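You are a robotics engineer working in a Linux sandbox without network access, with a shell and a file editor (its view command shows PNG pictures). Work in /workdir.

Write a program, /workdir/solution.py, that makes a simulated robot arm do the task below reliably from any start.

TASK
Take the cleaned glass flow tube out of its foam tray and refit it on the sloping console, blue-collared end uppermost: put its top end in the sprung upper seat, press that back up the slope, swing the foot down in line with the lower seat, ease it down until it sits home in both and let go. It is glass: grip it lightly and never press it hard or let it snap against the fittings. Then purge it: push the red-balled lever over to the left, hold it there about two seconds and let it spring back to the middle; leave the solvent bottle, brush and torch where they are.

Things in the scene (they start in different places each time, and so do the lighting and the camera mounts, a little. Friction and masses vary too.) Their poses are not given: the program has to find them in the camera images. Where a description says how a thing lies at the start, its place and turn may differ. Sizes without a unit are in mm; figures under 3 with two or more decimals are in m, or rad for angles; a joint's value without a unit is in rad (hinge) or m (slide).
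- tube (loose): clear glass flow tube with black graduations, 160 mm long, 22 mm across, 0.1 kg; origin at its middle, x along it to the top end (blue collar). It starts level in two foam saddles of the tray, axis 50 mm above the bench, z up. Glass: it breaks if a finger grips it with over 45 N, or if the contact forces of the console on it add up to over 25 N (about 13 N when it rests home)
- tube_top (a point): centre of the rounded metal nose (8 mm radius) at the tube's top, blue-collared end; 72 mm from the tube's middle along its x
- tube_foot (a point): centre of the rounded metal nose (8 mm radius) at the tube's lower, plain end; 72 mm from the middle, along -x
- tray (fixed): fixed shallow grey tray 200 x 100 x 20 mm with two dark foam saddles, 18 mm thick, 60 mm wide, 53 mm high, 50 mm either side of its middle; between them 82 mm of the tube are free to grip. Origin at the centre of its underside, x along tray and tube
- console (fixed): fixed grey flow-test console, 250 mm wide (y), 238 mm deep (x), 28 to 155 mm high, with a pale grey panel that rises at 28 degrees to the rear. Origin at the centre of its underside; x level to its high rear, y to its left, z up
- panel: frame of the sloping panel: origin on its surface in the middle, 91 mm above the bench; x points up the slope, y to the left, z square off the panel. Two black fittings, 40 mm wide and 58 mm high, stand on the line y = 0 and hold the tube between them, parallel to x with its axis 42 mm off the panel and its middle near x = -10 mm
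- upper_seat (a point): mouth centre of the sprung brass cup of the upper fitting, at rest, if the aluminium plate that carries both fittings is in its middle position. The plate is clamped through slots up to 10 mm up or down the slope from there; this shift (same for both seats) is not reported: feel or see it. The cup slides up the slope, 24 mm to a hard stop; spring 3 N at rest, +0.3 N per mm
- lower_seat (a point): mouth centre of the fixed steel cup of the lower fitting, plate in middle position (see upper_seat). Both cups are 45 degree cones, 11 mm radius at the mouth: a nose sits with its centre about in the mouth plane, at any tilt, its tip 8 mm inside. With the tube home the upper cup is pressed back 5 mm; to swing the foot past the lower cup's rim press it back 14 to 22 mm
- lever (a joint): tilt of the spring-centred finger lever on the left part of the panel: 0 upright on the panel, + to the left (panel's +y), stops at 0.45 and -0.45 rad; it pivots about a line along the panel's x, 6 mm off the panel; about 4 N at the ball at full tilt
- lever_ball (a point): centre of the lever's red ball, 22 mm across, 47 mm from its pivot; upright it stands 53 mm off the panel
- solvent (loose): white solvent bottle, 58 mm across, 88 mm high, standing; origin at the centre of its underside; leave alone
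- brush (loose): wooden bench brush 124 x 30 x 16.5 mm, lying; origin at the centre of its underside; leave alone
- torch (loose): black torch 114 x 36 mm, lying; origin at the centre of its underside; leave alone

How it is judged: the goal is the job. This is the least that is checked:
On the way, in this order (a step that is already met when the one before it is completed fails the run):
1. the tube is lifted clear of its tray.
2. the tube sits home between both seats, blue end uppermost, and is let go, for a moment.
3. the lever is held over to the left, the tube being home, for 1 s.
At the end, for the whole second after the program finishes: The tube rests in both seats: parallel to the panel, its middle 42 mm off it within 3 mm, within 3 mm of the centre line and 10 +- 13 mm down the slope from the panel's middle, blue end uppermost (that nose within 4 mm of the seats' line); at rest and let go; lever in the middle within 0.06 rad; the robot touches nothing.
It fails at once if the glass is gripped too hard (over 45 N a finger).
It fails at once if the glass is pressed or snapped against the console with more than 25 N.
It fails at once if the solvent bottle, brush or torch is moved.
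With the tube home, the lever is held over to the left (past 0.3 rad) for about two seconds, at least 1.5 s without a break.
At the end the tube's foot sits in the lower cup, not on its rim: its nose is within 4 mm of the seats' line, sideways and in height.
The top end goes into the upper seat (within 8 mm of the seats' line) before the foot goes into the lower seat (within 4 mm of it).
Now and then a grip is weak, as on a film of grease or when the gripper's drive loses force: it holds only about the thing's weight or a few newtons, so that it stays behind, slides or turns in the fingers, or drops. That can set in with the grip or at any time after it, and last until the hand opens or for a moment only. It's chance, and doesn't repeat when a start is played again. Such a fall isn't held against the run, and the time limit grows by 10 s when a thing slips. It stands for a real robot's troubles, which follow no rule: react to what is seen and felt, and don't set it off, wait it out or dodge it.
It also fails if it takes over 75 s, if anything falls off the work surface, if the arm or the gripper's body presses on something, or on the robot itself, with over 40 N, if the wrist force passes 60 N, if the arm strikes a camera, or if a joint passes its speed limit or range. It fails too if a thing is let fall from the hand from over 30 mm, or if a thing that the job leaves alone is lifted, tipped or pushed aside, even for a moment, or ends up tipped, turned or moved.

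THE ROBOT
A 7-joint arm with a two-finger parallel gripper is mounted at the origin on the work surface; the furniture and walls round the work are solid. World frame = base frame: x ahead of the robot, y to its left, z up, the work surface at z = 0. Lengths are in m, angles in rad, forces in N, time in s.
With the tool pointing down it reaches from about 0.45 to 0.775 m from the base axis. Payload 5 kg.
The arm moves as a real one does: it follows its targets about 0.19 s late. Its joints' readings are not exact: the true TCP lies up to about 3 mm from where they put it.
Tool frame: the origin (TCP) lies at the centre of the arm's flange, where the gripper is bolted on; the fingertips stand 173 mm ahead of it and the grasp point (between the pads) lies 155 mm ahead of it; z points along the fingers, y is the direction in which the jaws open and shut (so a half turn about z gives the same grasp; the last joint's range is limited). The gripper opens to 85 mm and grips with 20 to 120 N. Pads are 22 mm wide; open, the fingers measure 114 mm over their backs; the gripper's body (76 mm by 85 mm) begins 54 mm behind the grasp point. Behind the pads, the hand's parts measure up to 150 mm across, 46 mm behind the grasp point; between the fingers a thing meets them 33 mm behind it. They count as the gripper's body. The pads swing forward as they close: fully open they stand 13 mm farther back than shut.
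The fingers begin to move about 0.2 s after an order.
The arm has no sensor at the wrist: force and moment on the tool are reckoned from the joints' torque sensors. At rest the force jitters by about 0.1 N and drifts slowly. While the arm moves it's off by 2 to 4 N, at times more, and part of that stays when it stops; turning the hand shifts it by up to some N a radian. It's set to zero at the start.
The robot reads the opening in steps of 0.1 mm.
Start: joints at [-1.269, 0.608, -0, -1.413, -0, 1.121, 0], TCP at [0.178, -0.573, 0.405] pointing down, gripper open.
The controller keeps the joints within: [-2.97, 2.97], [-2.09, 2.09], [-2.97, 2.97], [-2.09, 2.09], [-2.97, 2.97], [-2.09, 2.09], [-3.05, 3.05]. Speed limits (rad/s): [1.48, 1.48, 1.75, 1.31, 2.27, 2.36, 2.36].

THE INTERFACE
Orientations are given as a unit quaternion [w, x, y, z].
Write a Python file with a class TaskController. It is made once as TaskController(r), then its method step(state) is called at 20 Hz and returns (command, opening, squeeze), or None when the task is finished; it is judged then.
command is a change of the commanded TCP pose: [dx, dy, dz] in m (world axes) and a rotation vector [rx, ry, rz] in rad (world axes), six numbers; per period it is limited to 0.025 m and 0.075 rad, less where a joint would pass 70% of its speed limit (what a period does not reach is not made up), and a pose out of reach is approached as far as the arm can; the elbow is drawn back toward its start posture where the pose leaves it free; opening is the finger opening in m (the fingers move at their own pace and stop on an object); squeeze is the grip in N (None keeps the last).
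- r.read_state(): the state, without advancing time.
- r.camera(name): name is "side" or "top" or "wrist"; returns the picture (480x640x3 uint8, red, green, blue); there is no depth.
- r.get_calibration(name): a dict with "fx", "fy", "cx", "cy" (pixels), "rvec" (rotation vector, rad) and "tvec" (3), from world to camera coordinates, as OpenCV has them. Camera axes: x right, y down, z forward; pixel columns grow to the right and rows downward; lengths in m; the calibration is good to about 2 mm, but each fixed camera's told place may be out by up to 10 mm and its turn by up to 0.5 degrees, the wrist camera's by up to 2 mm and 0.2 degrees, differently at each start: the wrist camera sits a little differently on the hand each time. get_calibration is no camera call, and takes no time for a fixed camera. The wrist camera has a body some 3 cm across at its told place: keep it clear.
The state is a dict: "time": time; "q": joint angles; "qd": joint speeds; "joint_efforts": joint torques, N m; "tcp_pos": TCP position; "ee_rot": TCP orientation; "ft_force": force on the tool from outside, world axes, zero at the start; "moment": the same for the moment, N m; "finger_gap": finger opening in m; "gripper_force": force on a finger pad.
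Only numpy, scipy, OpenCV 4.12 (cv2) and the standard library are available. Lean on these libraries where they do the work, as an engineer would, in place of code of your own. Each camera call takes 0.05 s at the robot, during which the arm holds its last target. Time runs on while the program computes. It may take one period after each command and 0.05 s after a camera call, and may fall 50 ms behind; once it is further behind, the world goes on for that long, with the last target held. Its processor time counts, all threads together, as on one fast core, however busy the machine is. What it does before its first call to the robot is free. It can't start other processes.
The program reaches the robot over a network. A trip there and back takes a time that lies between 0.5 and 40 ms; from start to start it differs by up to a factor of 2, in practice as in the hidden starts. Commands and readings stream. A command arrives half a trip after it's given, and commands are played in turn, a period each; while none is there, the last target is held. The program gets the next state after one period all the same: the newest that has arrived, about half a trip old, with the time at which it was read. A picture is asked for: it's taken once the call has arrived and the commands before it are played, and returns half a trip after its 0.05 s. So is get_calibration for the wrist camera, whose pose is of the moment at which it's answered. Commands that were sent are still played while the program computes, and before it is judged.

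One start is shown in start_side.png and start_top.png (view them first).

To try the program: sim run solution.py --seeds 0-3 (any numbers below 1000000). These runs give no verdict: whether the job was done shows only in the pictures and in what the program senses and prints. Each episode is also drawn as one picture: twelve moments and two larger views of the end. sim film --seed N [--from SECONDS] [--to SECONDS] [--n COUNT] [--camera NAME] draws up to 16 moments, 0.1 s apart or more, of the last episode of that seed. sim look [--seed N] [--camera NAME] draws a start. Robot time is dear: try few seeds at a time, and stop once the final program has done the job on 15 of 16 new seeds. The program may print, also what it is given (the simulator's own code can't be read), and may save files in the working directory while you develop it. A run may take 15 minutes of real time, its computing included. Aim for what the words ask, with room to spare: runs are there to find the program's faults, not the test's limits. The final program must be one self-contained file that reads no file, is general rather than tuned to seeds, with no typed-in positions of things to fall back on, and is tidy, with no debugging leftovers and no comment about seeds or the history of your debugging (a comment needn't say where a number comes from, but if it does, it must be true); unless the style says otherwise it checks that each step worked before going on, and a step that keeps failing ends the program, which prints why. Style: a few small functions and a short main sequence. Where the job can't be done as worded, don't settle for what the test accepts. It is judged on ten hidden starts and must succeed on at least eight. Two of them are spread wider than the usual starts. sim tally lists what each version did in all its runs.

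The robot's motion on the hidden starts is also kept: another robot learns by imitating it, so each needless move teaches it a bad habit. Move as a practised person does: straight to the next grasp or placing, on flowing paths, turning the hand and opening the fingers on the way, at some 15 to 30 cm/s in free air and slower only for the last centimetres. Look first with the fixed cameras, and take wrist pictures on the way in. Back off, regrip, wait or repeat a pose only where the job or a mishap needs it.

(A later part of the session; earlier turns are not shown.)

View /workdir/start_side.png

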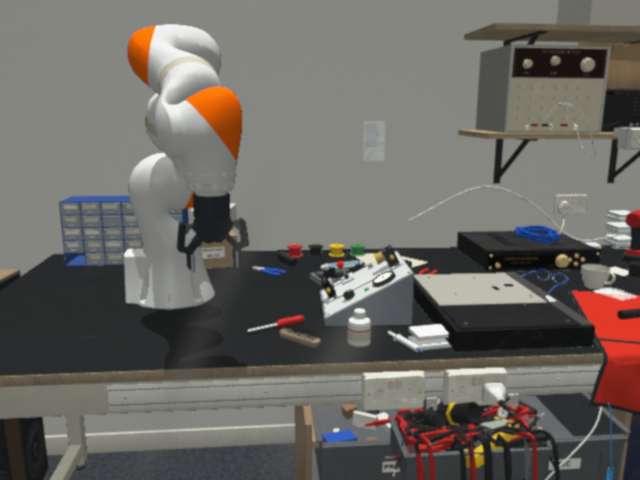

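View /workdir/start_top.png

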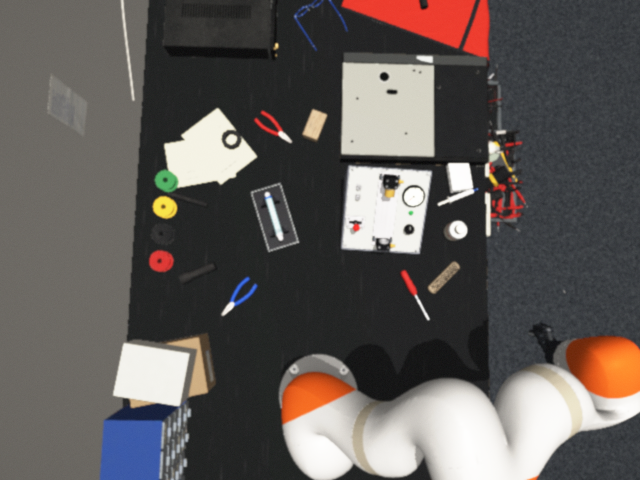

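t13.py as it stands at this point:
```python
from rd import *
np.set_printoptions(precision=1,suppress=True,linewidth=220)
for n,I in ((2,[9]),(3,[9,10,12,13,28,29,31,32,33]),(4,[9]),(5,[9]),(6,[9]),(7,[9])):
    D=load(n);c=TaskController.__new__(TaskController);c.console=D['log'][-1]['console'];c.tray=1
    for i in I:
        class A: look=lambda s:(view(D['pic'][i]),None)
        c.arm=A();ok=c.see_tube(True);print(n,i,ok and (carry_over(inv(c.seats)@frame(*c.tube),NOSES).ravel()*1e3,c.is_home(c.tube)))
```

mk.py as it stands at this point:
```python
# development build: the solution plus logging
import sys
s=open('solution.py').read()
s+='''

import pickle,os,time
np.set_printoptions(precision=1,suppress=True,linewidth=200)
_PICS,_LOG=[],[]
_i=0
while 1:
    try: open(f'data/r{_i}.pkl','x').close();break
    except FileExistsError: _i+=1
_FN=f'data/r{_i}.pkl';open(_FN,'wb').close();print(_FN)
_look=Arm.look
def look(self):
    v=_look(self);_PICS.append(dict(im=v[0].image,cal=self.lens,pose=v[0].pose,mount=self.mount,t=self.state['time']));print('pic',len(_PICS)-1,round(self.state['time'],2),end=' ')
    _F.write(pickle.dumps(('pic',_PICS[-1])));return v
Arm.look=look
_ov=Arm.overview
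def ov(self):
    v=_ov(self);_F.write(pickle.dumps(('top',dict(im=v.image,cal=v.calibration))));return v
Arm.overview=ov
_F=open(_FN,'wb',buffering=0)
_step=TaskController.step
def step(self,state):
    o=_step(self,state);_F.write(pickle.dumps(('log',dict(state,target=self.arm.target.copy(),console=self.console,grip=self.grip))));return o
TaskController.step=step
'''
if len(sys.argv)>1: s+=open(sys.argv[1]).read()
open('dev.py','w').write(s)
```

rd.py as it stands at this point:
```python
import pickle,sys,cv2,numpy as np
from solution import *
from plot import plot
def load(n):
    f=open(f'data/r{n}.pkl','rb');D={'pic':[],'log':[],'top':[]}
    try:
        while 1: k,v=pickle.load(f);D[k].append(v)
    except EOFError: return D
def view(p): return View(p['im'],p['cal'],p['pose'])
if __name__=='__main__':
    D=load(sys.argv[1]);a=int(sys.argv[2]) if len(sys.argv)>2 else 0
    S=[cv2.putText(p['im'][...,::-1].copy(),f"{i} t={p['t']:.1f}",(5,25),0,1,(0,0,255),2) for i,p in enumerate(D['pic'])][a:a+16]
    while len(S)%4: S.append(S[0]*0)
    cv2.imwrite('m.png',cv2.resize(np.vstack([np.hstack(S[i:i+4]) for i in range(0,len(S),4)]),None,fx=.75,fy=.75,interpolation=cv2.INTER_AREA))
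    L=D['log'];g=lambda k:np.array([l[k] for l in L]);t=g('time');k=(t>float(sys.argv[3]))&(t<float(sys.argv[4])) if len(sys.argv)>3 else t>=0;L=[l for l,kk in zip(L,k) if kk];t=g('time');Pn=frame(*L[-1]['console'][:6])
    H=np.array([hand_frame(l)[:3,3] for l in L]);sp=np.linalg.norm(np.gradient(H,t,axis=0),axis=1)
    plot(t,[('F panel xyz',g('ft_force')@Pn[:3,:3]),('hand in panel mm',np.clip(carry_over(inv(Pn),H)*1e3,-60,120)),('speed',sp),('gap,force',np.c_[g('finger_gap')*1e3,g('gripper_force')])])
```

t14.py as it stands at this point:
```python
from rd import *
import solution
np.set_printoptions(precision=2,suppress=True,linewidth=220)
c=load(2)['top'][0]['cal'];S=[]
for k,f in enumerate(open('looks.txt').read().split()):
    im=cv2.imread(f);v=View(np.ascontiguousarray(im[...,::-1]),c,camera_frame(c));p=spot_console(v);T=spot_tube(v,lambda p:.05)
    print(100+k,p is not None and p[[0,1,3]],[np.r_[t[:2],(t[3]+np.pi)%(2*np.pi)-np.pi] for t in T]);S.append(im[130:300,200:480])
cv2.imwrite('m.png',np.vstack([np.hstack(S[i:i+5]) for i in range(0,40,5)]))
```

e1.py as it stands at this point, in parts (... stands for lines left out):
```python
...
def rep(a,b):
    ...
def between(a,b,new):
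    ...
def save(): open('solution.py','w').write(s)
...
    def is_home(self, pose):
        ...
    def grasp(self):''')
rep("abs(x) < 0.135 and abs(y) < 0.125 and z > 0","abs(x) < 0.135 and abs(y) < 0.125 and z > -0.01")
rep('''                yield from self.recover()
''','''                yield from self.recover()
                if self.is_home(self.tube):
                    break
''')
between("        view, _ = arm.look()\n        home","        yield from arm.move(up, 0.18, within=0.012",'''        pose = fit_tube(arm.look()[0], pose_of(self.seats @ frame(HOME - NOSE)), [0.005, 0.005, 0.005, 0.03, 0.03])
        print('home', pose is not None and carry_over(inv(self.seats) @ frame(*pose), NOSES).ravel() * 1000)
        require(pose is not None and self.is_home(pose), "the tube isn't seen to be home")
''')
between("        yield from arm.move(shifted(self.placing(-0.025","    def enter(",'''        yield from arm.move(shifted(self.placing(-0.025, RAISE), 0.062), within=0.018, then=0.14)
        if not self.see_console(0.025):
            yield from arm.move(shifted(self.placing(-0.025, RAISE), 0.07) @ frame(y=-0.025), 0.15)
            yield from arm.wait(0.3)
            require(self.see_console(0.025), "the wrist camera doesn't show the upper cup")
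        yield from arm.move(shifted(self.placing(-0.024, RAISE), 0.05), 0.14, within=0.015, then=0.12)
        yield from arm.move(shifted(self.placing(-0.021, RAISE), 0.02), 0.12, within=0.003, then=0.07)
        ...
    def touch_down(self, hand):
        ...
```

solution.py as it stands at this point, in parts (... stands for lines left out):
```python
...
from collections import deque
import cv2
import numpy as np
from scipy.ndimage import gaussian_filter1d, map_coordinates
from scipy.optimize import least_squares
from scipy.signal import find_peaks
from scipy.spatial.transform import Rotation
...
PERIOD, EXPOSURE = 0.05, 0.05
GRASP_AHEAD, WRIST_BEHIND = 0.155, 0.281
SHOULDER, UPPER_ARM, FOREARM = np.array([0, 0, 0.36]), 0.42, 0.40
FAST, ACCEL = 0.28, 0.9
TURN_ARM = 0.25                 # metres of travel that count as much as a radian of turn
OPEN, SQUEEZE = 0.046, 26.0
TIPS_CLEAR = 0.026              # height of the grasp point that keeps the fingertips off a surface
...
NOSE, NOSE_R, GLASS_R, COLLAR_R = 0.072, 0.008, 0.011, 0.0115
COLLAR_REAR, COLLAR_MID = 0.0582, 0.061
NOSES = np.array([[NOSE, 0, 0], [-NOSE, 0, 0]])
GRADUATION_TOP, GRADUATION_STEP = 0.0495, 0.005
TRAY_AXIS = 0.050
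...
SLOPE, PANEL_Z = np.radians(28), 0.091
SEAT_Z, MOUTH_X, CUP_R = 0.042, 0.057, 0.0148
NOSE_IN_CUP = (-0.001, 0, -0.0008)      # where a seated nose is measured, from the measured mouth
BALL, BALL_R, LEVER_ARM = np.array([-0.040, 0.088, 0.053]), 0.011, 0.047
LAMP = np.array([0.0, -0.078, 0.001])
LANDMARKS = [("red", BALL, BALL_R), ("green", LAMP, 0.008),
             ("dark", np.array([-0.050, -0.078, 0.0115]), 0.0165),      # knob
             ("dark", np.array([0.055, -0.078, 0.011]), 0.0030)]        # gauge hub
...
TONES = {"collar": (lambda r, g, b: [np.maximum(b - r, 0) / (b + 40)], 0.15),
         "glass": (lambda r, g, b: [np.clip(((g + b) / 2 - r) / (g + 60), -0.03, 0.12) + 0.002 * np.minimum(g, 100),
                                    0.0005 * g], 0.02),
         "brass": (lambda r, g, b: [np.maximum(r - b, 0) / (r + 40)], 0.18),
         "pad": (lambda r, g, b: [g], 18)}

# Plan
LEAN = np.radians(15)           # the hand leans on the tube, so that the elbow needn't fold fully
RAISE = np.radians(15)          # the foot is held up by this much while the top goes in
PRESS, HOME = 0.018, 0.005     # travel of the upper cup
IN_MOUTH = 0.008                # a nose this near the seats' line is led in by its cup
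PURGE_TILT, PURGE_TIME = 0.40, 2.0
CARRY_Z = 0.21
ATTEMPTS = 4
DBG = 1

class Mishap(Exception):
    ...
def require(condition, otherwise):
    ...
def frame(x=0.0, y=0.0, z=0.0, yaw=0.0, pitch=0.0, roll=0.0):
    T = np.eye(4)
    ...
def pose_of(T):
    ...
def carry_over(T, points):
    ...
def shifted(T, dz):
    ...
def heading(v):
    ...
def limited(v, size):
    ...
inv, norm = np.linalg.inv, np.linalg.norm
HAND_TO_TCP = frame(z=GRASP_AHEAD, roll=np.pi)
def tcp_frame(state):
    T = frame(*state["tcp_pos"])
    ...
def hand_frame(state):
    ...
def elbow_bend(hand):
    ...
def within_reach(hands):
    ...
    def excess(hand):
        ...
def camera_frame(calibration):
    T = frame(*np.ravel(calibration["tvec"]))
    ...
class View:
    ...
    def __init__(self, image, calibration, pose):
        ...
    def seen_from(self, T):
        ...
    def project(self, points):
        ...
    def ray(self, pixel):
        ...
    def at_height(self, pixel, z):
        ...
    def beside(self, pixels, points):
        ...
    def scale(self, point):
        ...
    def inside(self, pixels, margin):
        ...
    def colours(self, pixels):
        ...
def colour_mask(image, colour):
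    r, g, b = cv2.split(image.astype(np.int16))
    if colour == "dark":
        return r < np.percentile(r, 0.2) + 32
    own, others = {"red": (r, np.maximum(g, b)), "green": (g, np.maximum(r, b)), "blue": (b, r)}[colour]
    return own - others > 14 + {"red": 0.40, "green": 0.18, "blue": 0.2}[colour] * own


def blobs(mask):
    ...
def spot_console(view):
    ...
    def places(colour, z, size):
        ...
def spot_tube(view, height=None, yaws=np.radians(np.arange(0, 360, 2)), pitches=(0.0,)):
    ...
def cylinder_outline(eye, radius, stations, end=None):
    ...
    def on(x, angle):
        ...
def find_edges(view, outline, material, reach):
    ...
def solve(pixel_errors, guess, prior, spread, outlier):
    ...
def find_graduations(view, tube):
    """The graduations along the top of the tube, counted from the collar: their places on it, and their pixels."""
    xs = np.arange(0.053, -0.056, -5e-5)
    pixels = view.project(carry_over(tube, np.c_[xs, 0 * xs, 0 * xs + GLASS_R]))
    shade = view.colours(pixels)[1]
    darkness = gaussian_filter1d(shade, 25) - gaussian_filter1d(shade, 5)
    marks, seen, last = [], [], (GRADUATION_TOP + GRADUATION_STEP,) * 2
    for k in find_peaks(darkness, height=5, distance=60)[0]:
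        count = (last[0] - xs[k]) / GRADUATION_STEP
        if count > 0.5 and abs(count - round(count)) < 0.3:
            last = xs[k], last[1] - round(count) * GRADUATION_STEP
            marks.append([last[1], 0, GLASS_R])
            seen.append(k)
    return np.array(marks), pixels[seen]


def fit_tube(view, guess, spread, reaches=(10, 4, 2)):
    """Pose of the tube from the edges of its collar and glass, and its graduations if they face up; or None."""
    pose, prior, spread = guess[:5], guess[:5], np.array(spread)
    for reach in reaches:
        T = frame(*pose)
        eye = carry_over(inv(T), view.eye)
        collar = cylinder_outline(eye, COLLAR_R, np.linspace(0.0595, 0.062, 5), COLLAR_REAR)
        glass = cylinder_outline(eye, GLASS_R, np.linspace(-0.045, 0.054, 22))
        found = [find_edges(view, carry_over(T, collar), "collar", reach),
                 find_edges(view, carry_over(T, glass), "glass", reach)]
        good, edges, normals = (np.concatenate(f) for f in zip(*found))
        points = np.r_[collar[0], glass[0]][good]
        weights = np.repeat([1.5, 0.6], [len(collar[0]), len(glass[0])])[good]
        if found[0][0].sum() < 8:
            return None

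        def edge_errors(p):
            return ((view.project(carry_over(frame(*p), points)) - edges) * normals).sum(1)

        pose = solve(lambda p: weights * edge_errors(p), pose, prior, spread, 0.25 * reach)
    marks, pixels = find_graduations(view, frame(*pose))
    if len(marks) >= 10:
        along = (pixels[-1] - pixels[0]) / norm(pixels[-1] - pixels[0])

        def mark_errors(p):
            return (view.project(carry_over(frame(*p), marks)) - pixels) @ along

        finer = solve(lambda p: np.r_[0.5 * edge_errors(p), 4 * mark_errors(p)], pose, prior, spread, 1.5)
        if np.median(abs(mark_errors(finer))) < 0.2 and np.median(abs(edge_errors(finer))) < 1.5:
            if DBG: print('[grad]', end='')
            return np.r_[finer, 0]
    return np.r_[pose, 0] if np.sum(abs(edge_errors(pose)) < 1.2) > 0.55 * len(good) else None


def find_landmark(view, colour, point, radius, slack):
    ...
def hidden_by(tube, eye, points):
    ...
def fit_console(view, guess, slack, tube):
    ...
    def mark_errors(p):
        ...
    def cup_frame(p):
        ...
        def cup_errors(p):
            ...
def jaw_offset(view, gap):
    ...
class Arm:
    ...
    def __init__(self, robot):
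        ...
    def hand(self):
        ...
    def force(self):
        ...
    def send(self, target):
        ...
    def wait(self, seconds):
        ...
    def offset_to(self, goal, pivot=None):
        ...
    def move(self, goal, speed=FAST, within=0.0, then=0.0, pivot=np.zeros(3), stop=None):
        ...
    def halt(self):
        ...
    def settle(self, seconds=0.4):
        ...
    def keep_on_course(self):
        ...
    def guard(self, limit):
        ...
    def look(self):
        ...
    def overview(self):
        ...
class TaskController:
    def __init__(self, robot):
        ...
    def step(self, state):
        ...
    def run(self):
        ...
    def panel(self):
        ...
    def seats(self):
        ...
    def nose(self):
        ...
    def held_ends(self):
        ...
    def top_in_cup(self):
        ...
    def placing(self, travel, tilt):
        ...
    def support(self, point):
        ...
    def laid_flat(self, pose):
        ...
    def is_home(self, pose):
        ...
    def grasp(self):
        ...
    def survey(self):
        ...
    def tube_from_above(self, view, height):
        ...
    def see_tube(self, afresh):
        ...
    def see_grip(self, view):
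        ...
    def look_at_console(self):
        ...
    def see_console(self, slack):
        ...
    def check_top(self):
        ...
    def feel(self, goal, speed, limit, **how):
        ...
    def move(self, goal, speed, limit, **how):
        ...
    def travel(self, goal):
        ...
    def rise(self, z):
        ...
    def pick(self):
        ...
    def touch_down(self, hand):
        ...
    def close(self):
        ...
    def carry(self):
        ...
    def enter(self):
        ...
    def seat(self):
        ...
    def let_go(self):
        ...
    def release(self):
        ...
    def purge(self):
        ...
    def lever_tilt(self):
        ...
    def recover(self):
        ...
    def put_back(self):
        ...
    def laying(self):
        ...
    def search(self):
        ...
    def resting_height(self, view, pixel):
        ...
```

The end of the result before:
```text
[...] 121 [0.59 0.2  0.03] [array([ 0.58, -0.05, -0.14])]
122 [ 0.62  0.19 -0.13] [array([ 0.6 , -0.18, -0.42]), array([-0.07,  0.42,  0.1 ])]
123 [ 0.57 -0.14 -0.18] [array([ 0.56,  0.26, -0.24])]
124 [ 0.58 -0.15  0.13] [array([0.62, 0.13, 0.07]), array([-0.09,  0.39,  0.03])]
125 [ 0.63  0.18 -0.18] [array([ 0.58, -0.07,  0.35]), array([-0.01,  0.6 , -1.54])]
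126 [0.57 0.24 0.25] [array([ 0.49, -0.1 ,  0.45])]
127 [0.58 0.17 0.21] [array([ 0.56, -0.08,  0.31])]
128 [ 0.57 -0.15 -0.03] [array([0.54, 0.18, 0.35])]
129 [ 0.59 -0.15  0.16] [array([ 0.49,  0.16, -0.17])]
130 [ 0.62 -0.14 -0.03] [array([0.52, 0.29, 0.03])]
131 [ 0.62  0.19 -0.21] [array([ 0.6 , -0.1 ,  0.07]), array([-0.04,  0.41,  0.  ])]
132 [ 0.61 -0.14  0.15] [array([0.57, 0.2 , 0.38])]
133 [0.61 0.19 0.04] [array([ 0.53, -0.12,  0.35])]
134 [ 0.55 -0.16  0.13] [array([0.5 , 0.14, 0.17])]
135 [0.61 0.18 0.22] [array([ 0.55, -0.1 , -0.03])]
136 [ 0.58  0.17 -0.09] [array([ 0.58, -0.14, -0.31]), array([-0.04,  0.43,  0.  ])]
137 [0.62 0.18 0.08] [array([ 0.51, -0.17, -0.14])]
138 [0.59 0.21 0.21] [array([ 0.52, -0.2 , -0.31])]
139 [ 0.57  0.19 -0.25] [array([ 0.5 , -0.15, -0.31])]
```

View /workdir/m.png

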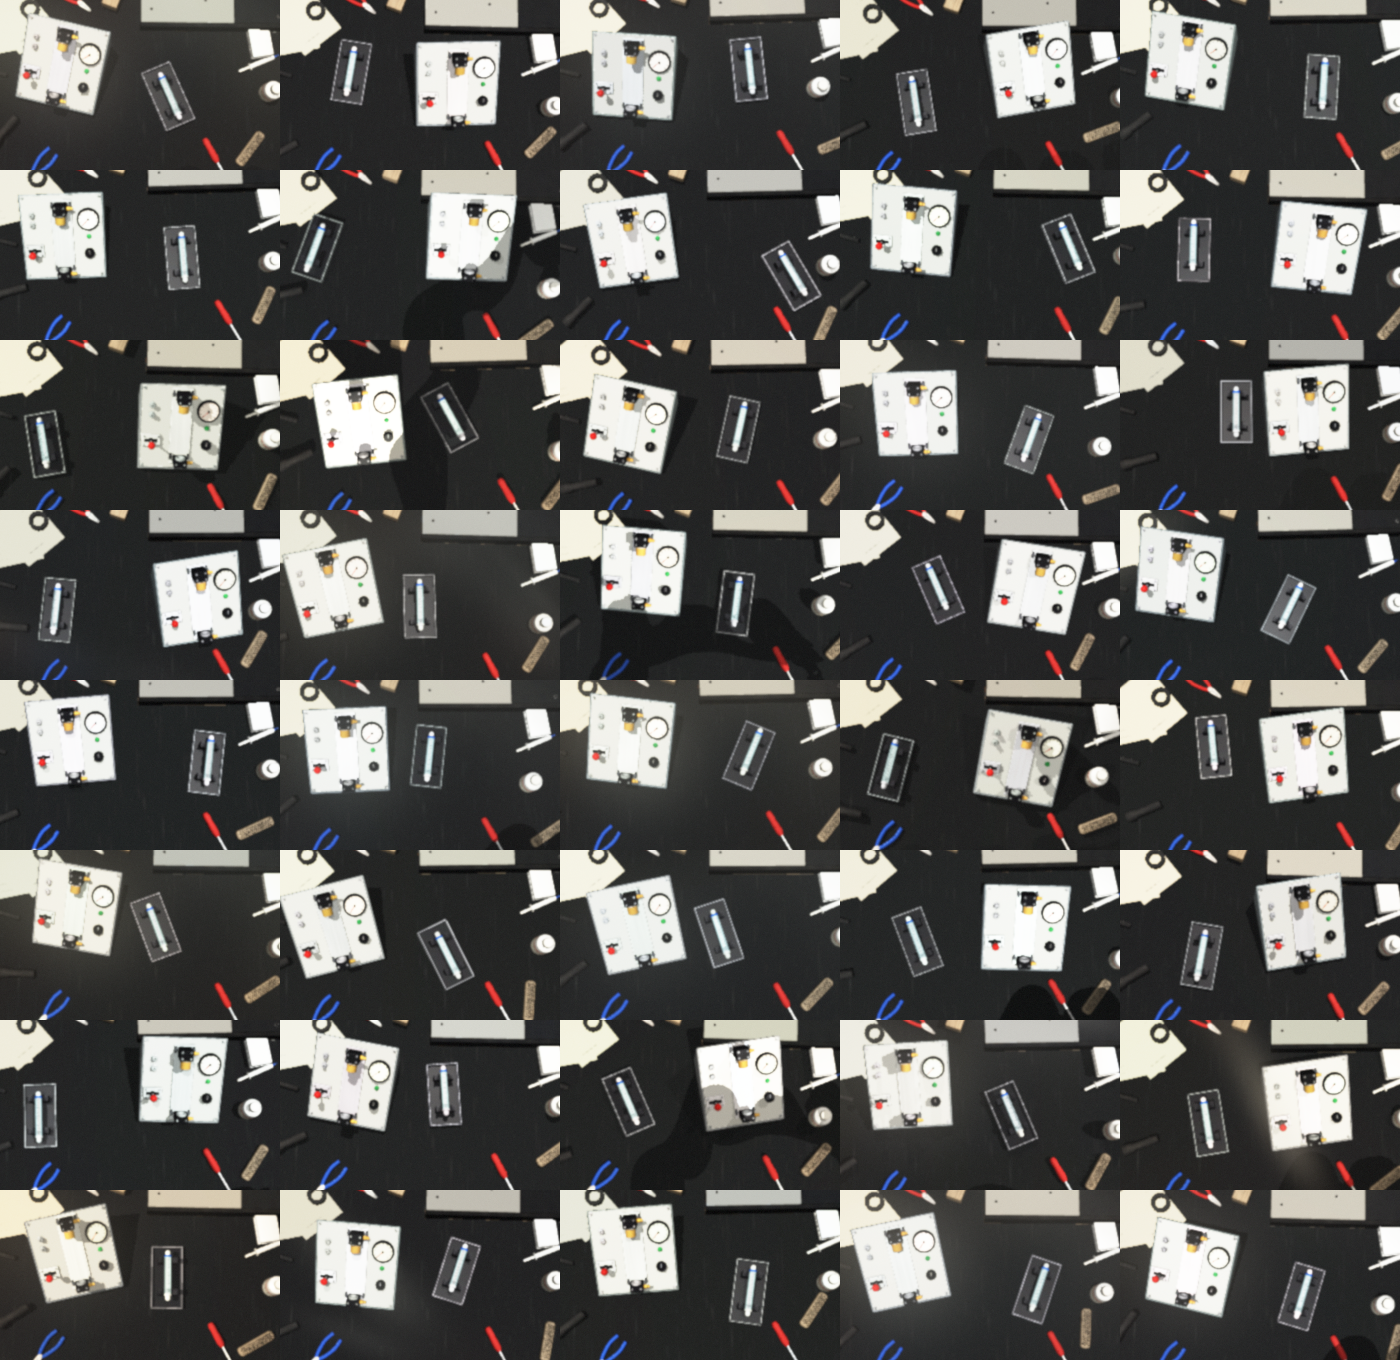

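```bash
cd /workdir; cat ed.py - > e1.py <<'E'
rep('''    shade = view.colours(pixels)[1]
''','''    sideways = view.project(carry_over(tube, [[0, 0.001, GLASS_R], [0, 0, GLASS_R]])).T @ [1, -1]
    shade = np.mean([view.colours(pixels + k * sideways)[1] for k in (-2, -1, 0, 1, 2)], axis=0)
''')
rep("height=5, distance=60","height=3, distance=60")
rep("        if np.median(abs(mark_errors(finer))) < 0.2","        if DBG > 1: print(len(marks), mark_errors(finer), np.median(abs(edge_errors(finer))))\n        if np.median(abs(mark_errors(finer))) < 0.2")
save()
E
python3 e1.py; sed 's/^for n,I in .*/import solution;solution.DBG=2\nfor n,I in ((3,[10,28]),):/' t13.py > t15.py; python3 t15.py; python3 t13.py | cut -c1-80; python3 t11.py | grep -v home | cut -c1-70 | grep -v '^\[grad\][2-8]'
```

```text
   cand [0.6 0.2 0.2] 0.04691445142494107
   cand [0.5 0.2 0.2] 0.020329535832547665
   cand [0.5 0.2 0.2] 0.01868832288086439
3 10 (array([   5.4,   -0.9,    0.4, -137.2,   -2.7,  -19.4]), np.False_)
   cand [0.6 0.2 0.2] 0.04620479609389364
3 28 False
[grad]2 9 (array([   5.1,    0.2,    0.8, -138.9,    0.3,    0.5]), np.True_)
[grad]3 9 (array([   5.2,    0.2,    0.9, -138.8,    0.3,    0.8]), np.True_)
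3 10 (array([   5.4,   -0.9,    0.4, -137.2,   -2.7,  -19.4]), np.False_)
[grad]3 12 (array([   5.6,   -0.5,    0.5, -138.4,   -0.3,   -0.4]), np.True_)
[grad]3 13 (array([   4.2,    0.1,   -1.4, -139.8,    0.3,   -0.5]), np.True_)
3 28 False
[grad]3 29 (array([   5.4,   -1.1,    0.1, -138.6,   -1. ,   -0.1]), np.True_)
[grad]3 31 (array([   5.6,   -1.1,    0.3, -138.4,   -1.5,   -0.1]), np.True_)
[grad]3 32 (array([   5.1,   -0.5,   -0.2, -138.9,   -0.4,   -0.6]), np.True_)
[grad]3 33 (array([   4.3,    0. ,   -1.4, -139.7,    0.2,   -0.6]), np.True_)
[grad]4 9 (array([   4.6,    0.1,   -0.2, -139.4,    0.1,    0.3]), np.True_)
[grad]5 9 (array([   4.8,    0.1,    0.7, -139.2,    0.1,    1.2]), np.True_)
[grad]6 9 (array([   5.7,    0.2,    1.8, -138.3,    0.2,    1.8]), np.True_)
[grad]7 9 (array([   5.6,    0. ,   -0.6, -138.4,    0.1,   -0.8]), np.True_)
run 2
[grad]0 [ 515.5 -101.8   51.   234.8    4.1    0. ] 1 [ 515.5 -100.   
run 3
0 [ 508.7  -75.9   53.1 5840.7    1.3    0. ] [grad]1 [ 508.2  -73.8  
run 4
[grad]0 [ 600.1  136.6   50.  5945.7    1.9    0. ] [grad]1 [ 600.3  1
run 5
[grad]0 [ 564.1  103.7   52.  6196.2    1.     0. ] [grad]1 [ 563.9  1
run 6
[grad]0 [ 514.2 -182.8   48.6 5963.     2.9    0. ] [grad]1 [ 514.4 -1
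run 7
[grad]0 [ 607.7  178.7   50.  5829.7    1.3    0. ] [grad]1 [ 607.6  1
```

```bash
cd /workdir; cat ed.py - > e1.py <<'E'
rep("if count > 0.5 and abs(count - round(count)) < 0.3:","if count > 0.5 and (not marks or abs(count - round(count)) < 0.3):")
save()
E
python3 e1.py; python3 t15.py;  python3 t11.py | grep -v home | cut -c1-70 | grep -v '^\[grad\][2-8]'; python3 mk.py; sim run dev.py --seeds 2,114,107,123,106 | grep -v drawn
```

```text
   cand [0.6 0.2 0.2] 0.04691445142494107
   cand [0.5 0.2 0.2] 0.020329535832547665
   cand [0.5 0.2 0.2] 0.01868832288086439
11 [ 2.1  1.3 -0.1 -1.3 -2.1 -3.1 -4.2 -1.8 -0.1  1.6  3. ] 1.3534929325128253
3 10 (array([   5.4,   -0.9,    0.4, -137.2,   -2.7,  -19.4]), np.False_)
   cand [0.6 0.2 0.2] 0.04620479609389364
3 28 False
run 2
[grad]0 [ 515.5 -101.8   51.   234.8    4.1    0. ] 1 [ 515.5 -100.   
run 3
0 [ 508.7  -75.9   53.1 5840.7    1.3    0. ] [grad]1 [ 508.2  -73.8  
run 4
[grad]0 [ 600.1  136.6   50.  5945.7    1.9    0. ] [grad]1 [ 600.3  1
run 5
[grad]0 [ 564.1  103.7   52.  6196.2    1.     0. ] [grad]1 [ 563.9  1
run 6
[grad]0 [ 514.2 -182.8   48.6 5963.     2.9    0. ] [grad]1 [ 514.4 -1
run 7
[grad]0 [ 607.7  178.7   50.  5829.7    1.3    0. ] [grad]1 [ 607.6  1
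seed 2: ran (17.37 s)
  peaks (forces smoothed over 0.04 s; joint_speed as a share of its limit): {'wrist_N': 9.44, 'joint_speed': 0.34}
  printed:
    data/r11.pkl
    pic 0 2.9 pic 1 3.42 [grad]pic 2 4.69 [grad]grip [ -0.   -0.    0.7  -0.7 266.7   0. ]
    pic 3 6.21 [grad]grip [ -0.2  -0.    0.5  -1.1 264.6   0. ]
    console [ 564.7  170.    93.4 -199.3  487.8   -3.5   60.7] True
    pic 4 6.67 [grad]grip [ -0.3  -0.    0.2  -0.8 262.6   0. ]
    console [ 564.5  169.4   93.7 -200.8  490.2   -3.4   60.8] True
    pic 5 7.25 [grad]grip [ -0.2  -0.    0.4  -1.4 264.2   0. ]
    console [ 564.7  169.6   94.3 -200.1  489.1   -3.7   60.6] True
    pic 6 7.97 [grad]grip [ -0.1  -0.    0.6  -1.  267.4   0. ]
      top [ 4.7 -0.1  0.3] foot [-134.5   -0.1   37.1] cup 5.039011615123941 [ 564.5  169.5   94.2 -200.6  490.6   -5.    65.6] [-5.5 -1.   0.2]
    pic 7 8.53 [grad]grip [ -0.4  -0.    0.2  -1.4 264.3   0. ]
      top [16.1 -0.1 -0.5] foot [-123.4   -0.1   35.2] cup 16.344268741227026 [ 564.7  169.4   93.9 -202.5  489.9   -6.7   76.9] [-8.5 -0.2  1.1]
    pic 8 9.46 [grad]grip [ -0.3  -0.    0.5   3.8 267.8   0. ]
      top [16.9  0.4  0.2] foot [-127.1   -0.4    1.8] cup 17.625758827551316 [ 563.9  170.2   93.6 -200.4  490.    -1.2   78.2] [-8.7  1.1  1.1]
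    pic 9 11.32 [grad]home [   5.1    0.1    0.  -138.9    0.3   -0.1]
    pic 10 13.44 tilt 0.36696532607911425
    pic 11 16.07 tilt 0.0015295463508666455
    Done: the tube is home and purged
seed 114: ran (17.88 s, 0.05 s of it while the program computed)
  peaks (forces smoothed over 0.04 s; joint_speed as a share of its limit): {'wrist_N': 9.0, 'joint_speed': 0.38}
  printed:
    data/r10.pkl
    pic 0 3.44 [grad]pic 1 4.01 [grad]pic 2 5.28 [grad]grip [  0.2  -0.    0.3   0.3 269.    0. ]
    pic 3 6.74 [grad]grip [  0.1   0.    0.1  -0.1 267.7   0. ]
    console [ 579.  -170.9   93.3  108.9  487.6   -5.9   50.7] True
    pic 4 7.26 [grad]grip [  0.    0.    0.1   0.  267.1   0. ]
    console [ 578.9 -170.8   93.1  108.7  488.3   -5.    50.5] True
    pic 5 7.88 [grad]grip [ -0.1   0.   -0.1  -0.1 265.8   0. ]
    console [ 578.9 -170.6   93.3  109.2  488.3   -6.9   50.6] True
    pic 6 8.59 [grad]grip [ -0.    0.    0.   -0.4 268.5   0. ]
      top [ 4.3 -0.1  0.1] foot [-134.9   -0.    37.2] cup 4.353891889347657 [ 578.9 -170.8   93.3  109.2  488.3   -7.3   55. ] [-8.4  2.8  0. ]
    pic 7 9.16 [grad]grip [ -0.1  -0.   -0.   -1.2 269.3   0. ]
      top [16.5 -0.  -0.1] foot [-123.1    0.1   35.4] cup 16.877945550075843 [ 578.7 -170.8   93.   108.5  489.7   -7.7   67.5] [-10.4   3.1   1.7]
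    pic 8 10.12 [grad]grip [ -0.4   0.   -0.4   1.1 267.8   0. ]
      top [15.9  0.3 -0.7] foot [-128.1    0.1    1. ] cup 16.448552742094968 [ 578.6 -170.4   93.2  109.1  489.9   -2.5   67.1] [-9.4  4.7  1.2]
    pic 9 11.84 [grad]home [   5.6    0.1    0.1 -138.4    0.1   -0.1]
    pic 10 13.96 tilt 0.37050968076419893
    pic 11 16.57 tilt 0.001991917079261869
    Done: the tube is home and purged
seed 107: ran (18.99 s)
  peaks (forces smoothed over 0.04 s; joint_speed as a share of its limit): {'wrist_N': 9.33, 'joint_speed': 0.31}
  printed:
    data/r9.pkl
    pic 0 2.74 [grad]pic 1 3.26 [grad]pic 2 4.53 [grad]grip [  0.1   0.   -0.3   1.1 260.8   0. ]
    pic 3 6.78 [grad]grip [  0.1  -0.   -0.3   0.4 260.5   0. ]
    console False False
    pic 4 7.6 [grad]grip [ -0.   -0.   -0.5   0.8 259.6   0. ]
    console [589.3 179.9  93.3 123.2 488.7  -1.2  49.3] True
    pic 5 8.27 [grad]grip [ -0.   -0.   -0.5   0.8 259.9   0. ]
    console [589.3 180.1  93.5 124.  488.3  -1.9  49.2] True
    pic 6 8.83 [grad]grip [ -0.1  -0.   -0.5   0.9 259.3   0. ]
    console [589.1 180.2  93.7 124.  488.6  -2.3  49.3] True
    pic 7 9.55 [grad]grip [ -0.2  -0.   -0.6   0.9 261.    0. ]
      top [ 4.3 -0.1 -0.1] foot [-134.8   -0.1   37.2] cup 4.528294763901389 [589.2 180.1  93.6 123.8 488.8  -2.7  53.8] [-2.7  2.2 -1.8]
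    pic 8 10.12 [grad]grip [ -0.1  -0.   -0.5   0.1 262.6   0. ]
      top [16.6 -0.1  0. ] foot [-123.     0.    35.5] cup 16.989057145190834 [589.  179.9  93.4 122.9 490.2  -3.3  66.3] [-4.7  3.1  0.6]
    pic 9 11.03 [grad]grip [ -0.8  -0.   -1.4   5.5 261.1   0. ]
      top [15.7  0.5 -1.1] foot [-128.3   -0.3    1.3] cup 16.816847157478012 [588.7 180.4  93.3 123.8 490.   -1.6  66.1] [-5.7  4.7 -1.4]
    pic 10 12.95 [grad]home [   5.8    0.2    1.3 -138.2    0.2    0.6]
    pic 11 15.07 tilt 0.3664780294137833
    pic 12 17.68 tilt 0.006431268606643115
    Done: the tube is home and purged
seed 123: ran (18.97 s)
  peaks (forces smoothed over 0.04 s; joint_speed as a share of its limit): {'wrist_N': 9.25, 'joint_speed': 0.39}
  printed:
    data/r8.pkl
    pic 0 4.0 pic 1 4.52 pic 2 5.79 [grad]grip [ -0.2  -0.   -2.4   0.4 267.8   0. ]
    pic 3 7.66 [grad]grip [ -0.3   0.   -2.5   1.4 267.3   0. ]
    console [ 543.  -159.7   93.  -169.3  489.    -0.1   53.9] True
    pic 4 8.18 [grad]grip [ -0.3   0.   -2.4   0.8 267.5   0. ]
    console [ 544.8 -160.6   94.9 -150.8  488.4   -4.8   51.4] True
    pic 5 8.8 [grad]grip [ -0.3   0.   -2.5   0.9 266.8   0. ]
    console [ 544.9 -160.5   95.  -149.7  489.    -6.1   51.5] True
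    pic 6 9.52 [grad]grip [ -0.4   0.   -2.5   0.6 268.6   0. ]
      top [ 4.1 -0.1  0. ] foot [-135.     0.    37.3] cup 4.880886024258367 [ 544.6 -160.5   94.8 -150.6  490.8   -6.7   56.4] [-6.8 -2.3 -2.2]
    pic 7 10.08 [grad]grip [ -0.5   0.   -2.7  -0.1 268.4   0. ]
      top [16.3 -0.  -0.2] foot [-123.2    0.1   35.5] cup 17.07357917299595 [ 544.5 -160.6   94.7 -150.7  490.1   -7.1   68.6] [-9.  -3.4  0.1]
    pic 8 11.06 [grad]grip [ -0.5   0.1  -2.5   3.9 274.4   0. ]
      top [16.3  0.5  0.3] foot [-127.7   -0.1    0.9] cup 17.133708589209686 [ 544.  -160.1   94.8 -147.6  491.    -2.3   68.7] [-10.3  -1.   -0.7]
    pic 9 12.93 [grad]home [   5.6    0.2    0.5 -138.4    0.3   -0.4]
    pic 10 15.04 tilt 0.3728773874287307
    pic 11 17.66 tilt 0.008828841579356109
    Done: the tube is home and purged
seed 106: ran (19.57 s, 0.28 s of it while the program computed)
  peaks (forces smoothed over 0.04 s; joint_speed as a share of its limit): {'wrist_N': 9.25, 'joint_speed': 0.46}
  printed:
    data/r12.pkl
    pic 0 4.04 pic 1 4.61 [grad]pic 2 5.87 [grad]grip [ -0.4  -0.1   1.1  -0.2 264.8   0. ]
    pic 3 8.13 [grad]grip [ -0.4  -0.    1.2  -0.7 264.9   0. ]
    console [ 607.1 -203.1   94.2    0.4  488.2   -2.5   51.8] True
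    pic 4 8.66 [grad]grip [ -0.4   0.    1.1  -0.6 264.7   0. ]
    console [ 608.2 -201.    95.5  -11.9  487.9    1.7   50.5] True
    pic 5 9.27 [grad]grip [ -0.4   0.    1.2  -0.6 265.5   0. ]
    console [ 608.3 -201.    95.1  -13.6  488.5   -4.6   50.4] True
    pic 6 10.04 [grad]grip [ -0.4   0.    1.2  -0.2 265.    0. ]
      top [ 4.6 -0.   0. ] foot [-134.4   -0.2   37.5] cup 4.845094853613667 [ 608.4 -201.1   95.1  -13.7  488.8   -5.5   55.3] [-4.4 -2.8  1.4]
    pic 7 10.66 [grad]grip [ -0.6   0.    1.   -0.7 264.9   0. ]
      top [16.2  0.  -0.3] foot [-123.3    0.1   35.5] cup 16.838278902186033 [ 608.3 -201.1   94.9  -14.4  490.    -5.6   67.3] [-9.3 -1.7  3. ]
    pic 8 11.62 [grad]grip [ -0.7   0.    0.9   2.5 270.6   0. ]
      top [16.1  0.4  0.1] foot [-127.9    0.     0.7] cup 16.805683378944448 [ 607.7 -200.6   95.1  -13.6  489.8   -2.    67.2] [-9.3 -0.2  0.1]
    pic 9 13.54 [grad]home [   5.5    0.1    0.4 -138.5    0.1   -0.1]
    pic 10 15.66 tilt 0.3608043959553986
    pic 11 18.27 no ball
    Done: the tube is home and purged
5 run
```

```bash
cd /workdir; python3 rd.py 12 0; python3 - <<'E'
from rd import *
np.set_printoptions(precision=1,suppress=True,linewidth=220)
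S=[load(n)['pic'][k]['im'][...,::-1] for n,k in ((9,3),(12,11),(8,1),(12,3),(8,3),(10,2))]
cv2.imwrite('m.png',np.vstack([np.hstack(S[:3]),np.hstack(S[3:])]))
for n in range(8,13):
    L=load(n)['log'];R=frame(*L[-1]['console'][:6])[:3,:3];gf=np.array([l['gripper_force'] for l in L]);k=np.flatnonzero(gf>15)[-1];F=np.array([l['ft_force'] for l in L])@R
    print(n,'max grip',gf.max(),'load before release',F[k]-F[k+2:k+5].mean(0),'0.5s earlier',F[k-10]-F[k+2:k+5].mean(0))
    t=np.array([l['time'] for l in L]);y=np.array([carry_over(inv(frame(*L[-1]['console'][:6])),hand_frame(l)[:3,3])[1] for l in L]);m=(t>t[k])&(y>y[t>t[k]].max()-.0028);print('   over 0.3 for',t[m][-1]-t[m][0])
E
```

View /workdir/m.png

View /workdir/m2.png

```text
8 max grip 28.674424588680267 load before release [-0.4  2.1 -5.6] 0.5s earlier [-5.7  1.7 -0.5]
   over 0.3 for 2.0167
9 max grip 28.62284928560257 load before release [0.3 2.3 2.9] 0.5s earlier [-5.2  2.4 -0.3]
   over 0.3 for 2.016700000000002
10 max grip 28.55471134185791 load before release [-1.5  1.3 -3.2] 0.5s earlier [-8.8  0.6  1.6]
   over 0.3 for 2.0166000000000004
11 max grip 28.382380306720734 load before release [-0.4  3.2 -6.1] 0.5s earlier [-6.7  2.6 -0. ]
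   over 0.3 for 2.0167
12 max grip 27.097173035144806 load before release [-0.   0.7 -2.3] 0.5s earlier [-6.9  0.5 -1. ]
   over 0.3 for 2.0166000000000004
```

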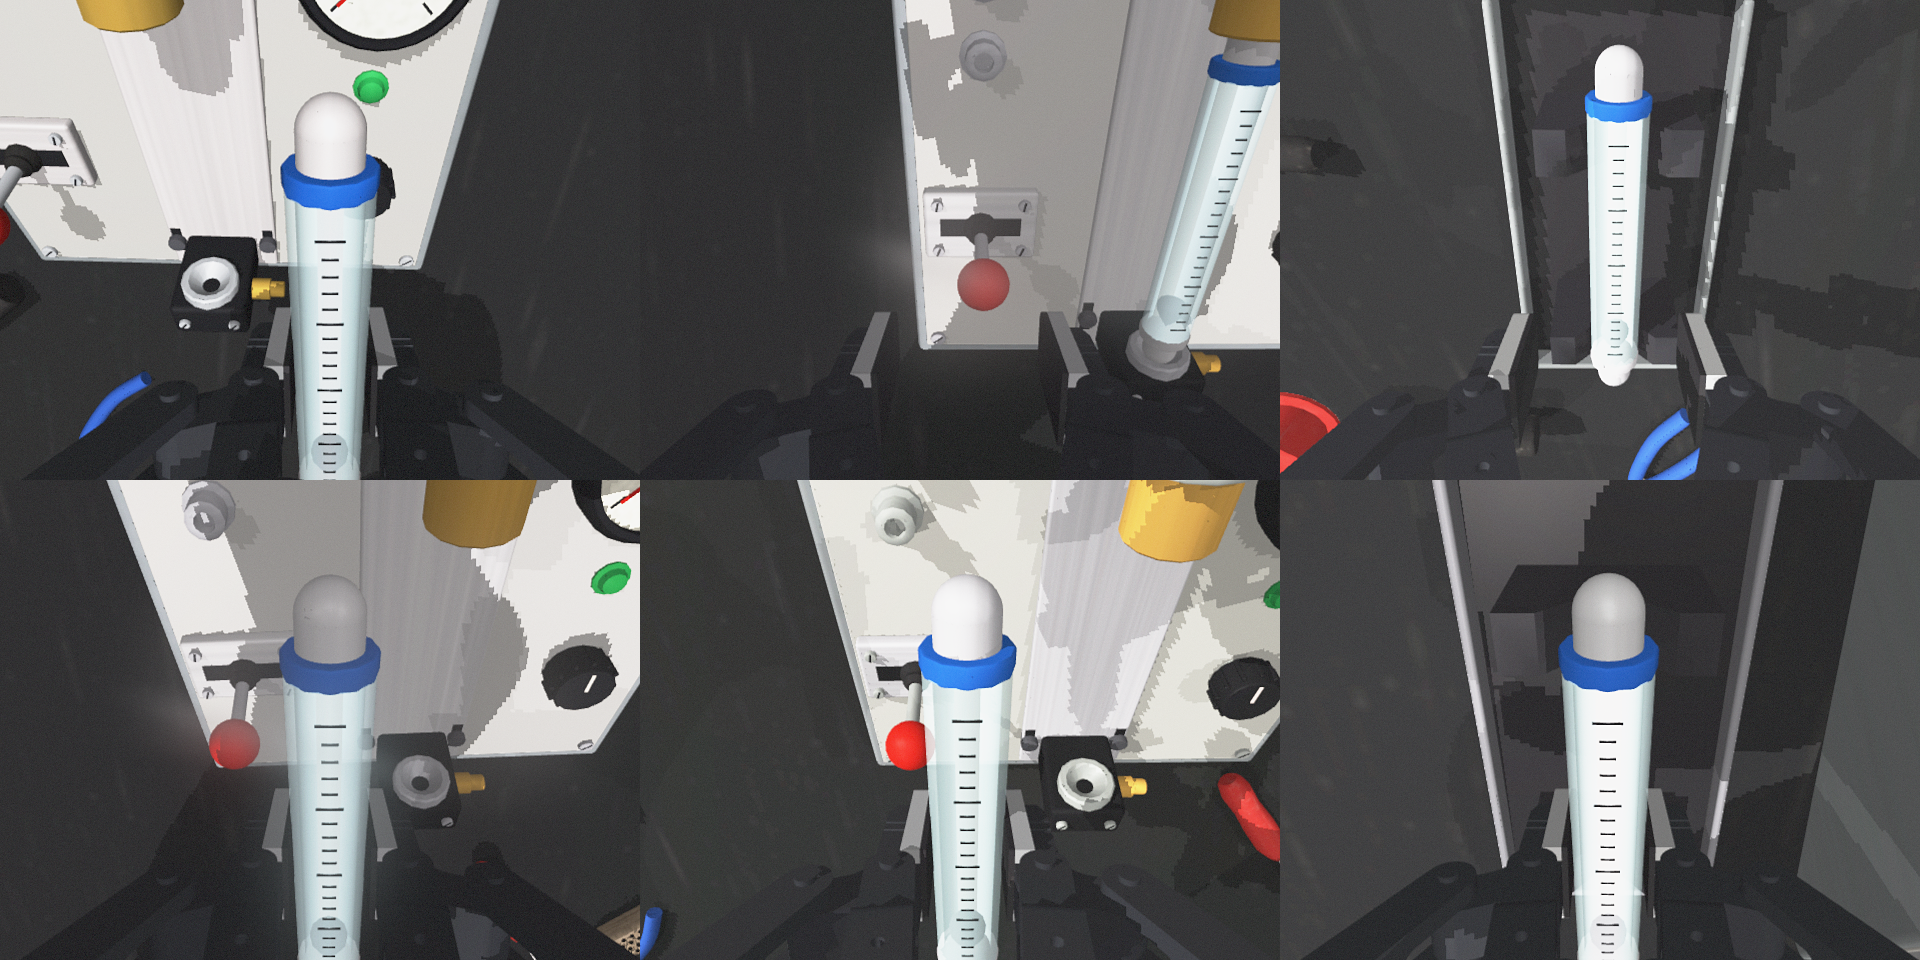

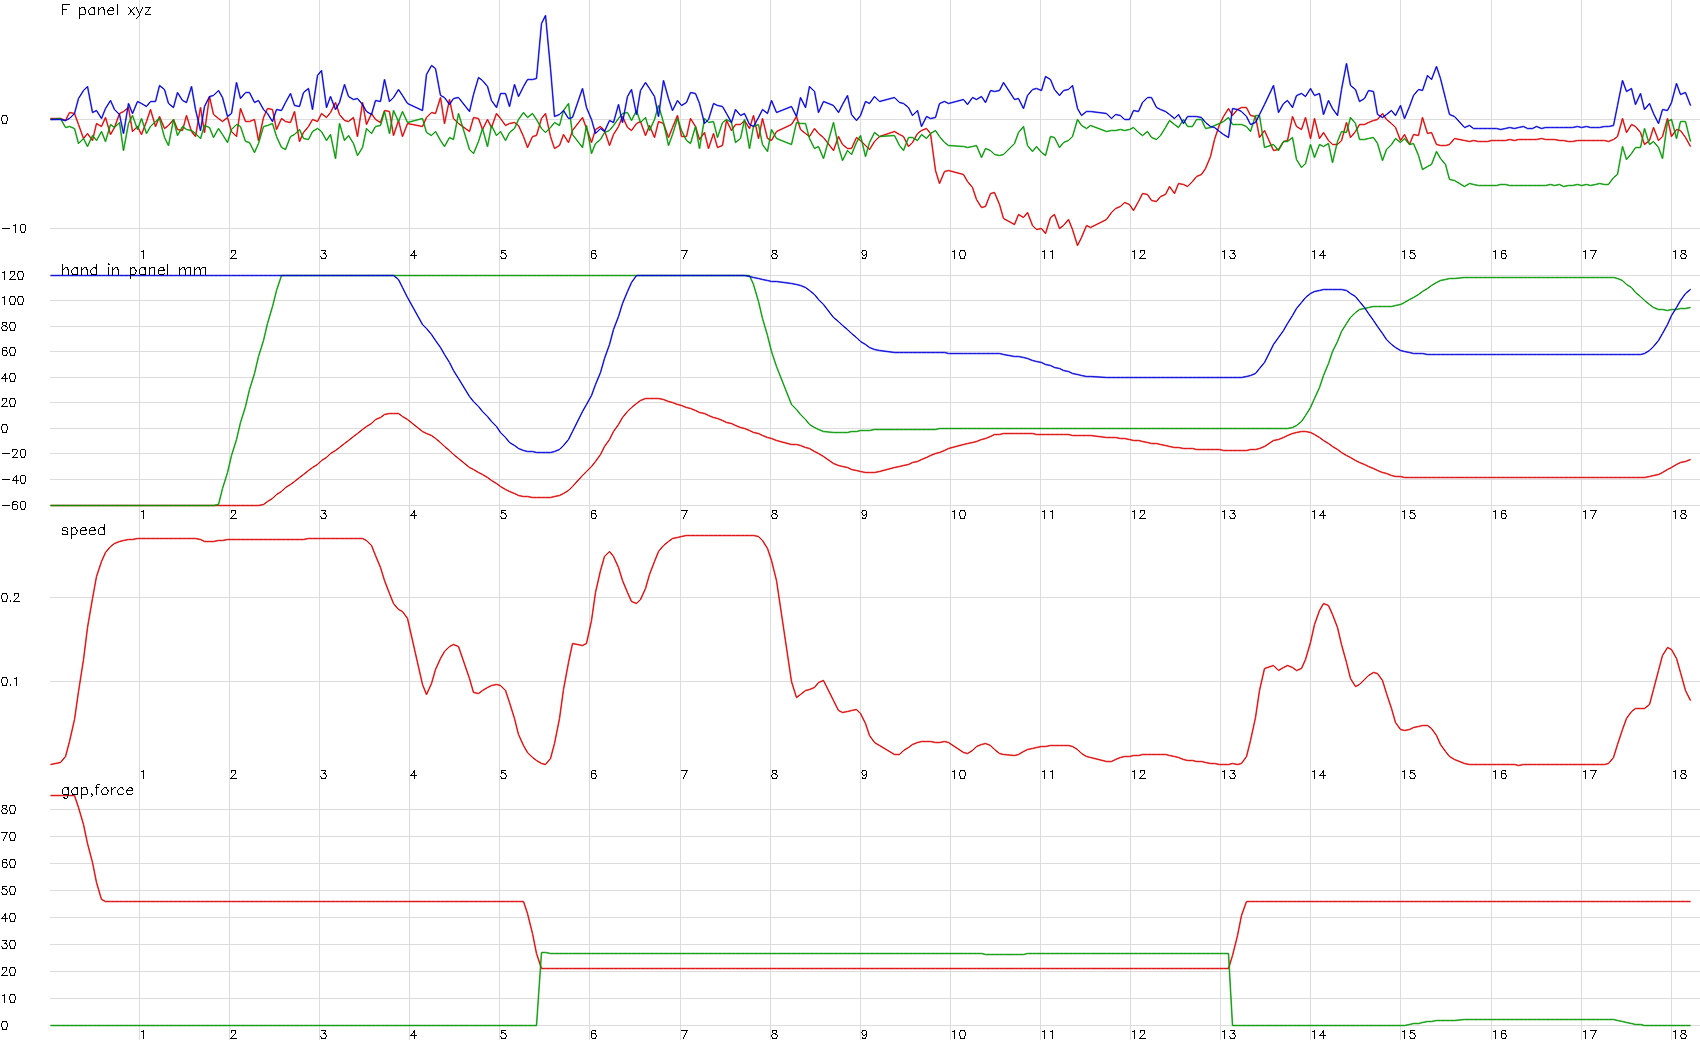

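```bash
cd /workdir; cat ed.py - > e1.py <<'E'
rep('"red": 0.40','"red": 0.25')
rep("PRESS, HOME = 0.018,","PRESS, HOME = 0.0187,")
between("        if not self.see_console(0.025):","        yield from arm.move(shifted(self.placing(-0.021",'''        cup_seen = self.see_console(0.025)
        yield from arm.move(shifted(self.placing(-0.024, RAISE), 0.05), 0.14, within=0.01, then=0.12)
        if not (cup_seen or self.see_console(0.025)):
            yield from arm.move(shifted(self.placing(-0.02, RAISE), 0.07) @ frame(y=-0.025), 0.15)
            yield from arm.wait(0.3)
            require(self.see_console(0.025), "the wrist camera doesn't show the upper cup")
            yield from arm.move(shifted(self.placing(-0.024, RAISE), 0.05), 0.14, within=0.01, then=0.12)
''')
save()
E
python3 e1.py; python3 t14.py | awk '{print $1,$2,$3,$4,$5}' | grep -c False
cat > h.txt <<'E'

# fault injection: loosen the fingers once, from a given moment until the program opens the hand
_st2=TaskController.step
_S=dict(on=False,done=False,t=None)
def step2(self,state):
    o=_st2(self,state)
    if o is None or _S['done']: return o
    if not _S['on'] and self.arm.holding and TRIG(self): _S['on']=True;_S['t']=state['time'];print('INJECT',state['time'])
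    if _S['on']:
        if o[1]>0.03 or state['time']-_S['t']>DUR: _S['done']=True;return o
        return o[0],GAP,o[2]
    return o
TaskController.step=step2
E
mkh(){ (echo "TRIG=lambda c:$2; GAP=$3; DUR=$4"; cat h.txt) > hh.txt; python3 mk.py hh.txt; cp dev.py dev_$1.py; }
mkh press "c.top_in_cup()" 0.02188 99
mkh drop "np.linalg.norm(c.arm.hand[:2,3]-c.tray[:2])>0.07" 0.03 0.3
(sim run dev_press.py --seeds 3; sim run dev_drop.py --seeds 106) | grep -v '^ *console\|drawn' | sed 's/\[grad\]//g'
```

```text
0
seed 3: ran (32.02 s, 0.06 s of it while the program computed)
  peaks (forces smoothed over 0.04 s; joint_speed as a share of its limit): {'wrist_N': 9.35, 'joint_speed': 0.58}
  printed:
    data/r13.pkl
    pic 0 3.64 pic 1 4.15 pic 2 5.42 grip [ -0.   -0.1  -0.2   0.  263.9   0. ]
    pic 3 7.28 grip [ -0.1  -0.   -0.3   0.1 262.8   0. ]
    pic 4 7.74 grip [ -0.1  -0.   -0.3   0.2 263.    0. ]
    pic 5 8.36 grip [ -0.1   0.   -0.3   0.1 262.9   0. ]
    INJECT 8.6083
    pic 6 9.12 grip [ -5.2   0.   -3.1  -1.1 261.    0. ]
      top [-0.5 -0.1 -0.1] foot [-139.4    0.1   37.5] cup 0.7687712640771505 [ 538.3 -183.5   94.8   46.6  489.7   -6.    60. ] [-5.6 -0.  -1.6]
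    pic 7 9.94 grip [-20.8   0.1 -12.3  -2.6 269.4   0. ]
    Attempt 1: the tube slipped in the fingers
    pic 8 10.26 grip [-21.4   0.1 -13.1  -1.7 282.6   0. ]
    pic 9 13.37 grip [-18.3  -0.  -22.4  -1.  652.3   0. ]
    pic 10 16.33 pic 11 16.64 pic 12 16.96 pic 13 17.57 pic 14 18.83 grip [ -0.7  -0.    0.1  -0.4 258.4   0. ]
    pic 15 20.65 grip [ -0.8  -0.    0.1  -0.3 257.7   0. ]
    pic 16 21.12 grip [ -0.9   0.   -0.   -0.2 256.9   0. ]
    pic 17 21.73 grip [ -0.8   0.    0.   -0.4 257.4   0. ]
    pic 18 22.49 grip [ -0.9   0.   -0.1  -0.2 258.8   0. ]
      top [ 5.5 -0.1 -0.1] foot [-133.6   -0.1   37.1] cup 5.9963510214309785 [ 538.5 -183.5   95.    46.7  489.5   -6.1   65.2] [-8.3 -1.   0.5]
    pic 19 23.06 grip [ -0.9   0.   -0.   -1.2 259.7   0. ]
      top [17.2  0.   0. ] foot [-122.4    0.2   35.4] cup 16.797294870024334 [ 539.  -183.4   94.6   42.2  489.3  -10.3   76. ] [-8.7 -0.8 -0.1]
    pic 20 24.02 grip [ -1.1   0.   -0.1   0.3 264.    0. ]
      top [16.8  0.3 -0. ] foot [-127.2    0.2    0.8] cup 17.53490848508095 [ 537.7 -183.2   94.8   47.4  489.5   -2.2   76.7] [-10.6   0.6   0.9]
    pic 21 25.94 home [   5.9    0.1    1.6 -138.1    0.1    1.2]
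    pic 22 28.1 tilt 0.3729361943885939
    pic 23 30.72 tilt -0.0015818917758831993
    Done: the tube is home and purged
1 run
seed 106: ran (17.27 s)
  peaks (forces smoothed over 0.04 s; joint_speed as a share of its limit): {'wrist_N': 57.67, 'joint_speed': 0.46}
  printed:
    data/r14.pkl
    pic 0 4.04 pic 1 4.56 pic 2 5.82 grip [ -0.3  -0.1   1.3  -0.4 266.2   0. ]
    INJECT 6.7167
    Attempt 1: the tube left the fingers
    pic 3 8.73 pic 4 9.05 pic 5 9.86 pic 6 10.42 MET 10.5167
    Attempt 2: the hand met something unexpected
    pic 7 11.68 pic 8 12.0 pic 9 12.51 MET 12.6583
    Attempt 3: the hand met something unexpected
    pic 10 13.82 pic 11 14.14 pic 12 14.66 MET 14.8083
    Attempt 4: the hand met something unexpected
    pic 13 15.97 Stopped: the tube isn't home after 4 attempts
1 run
```

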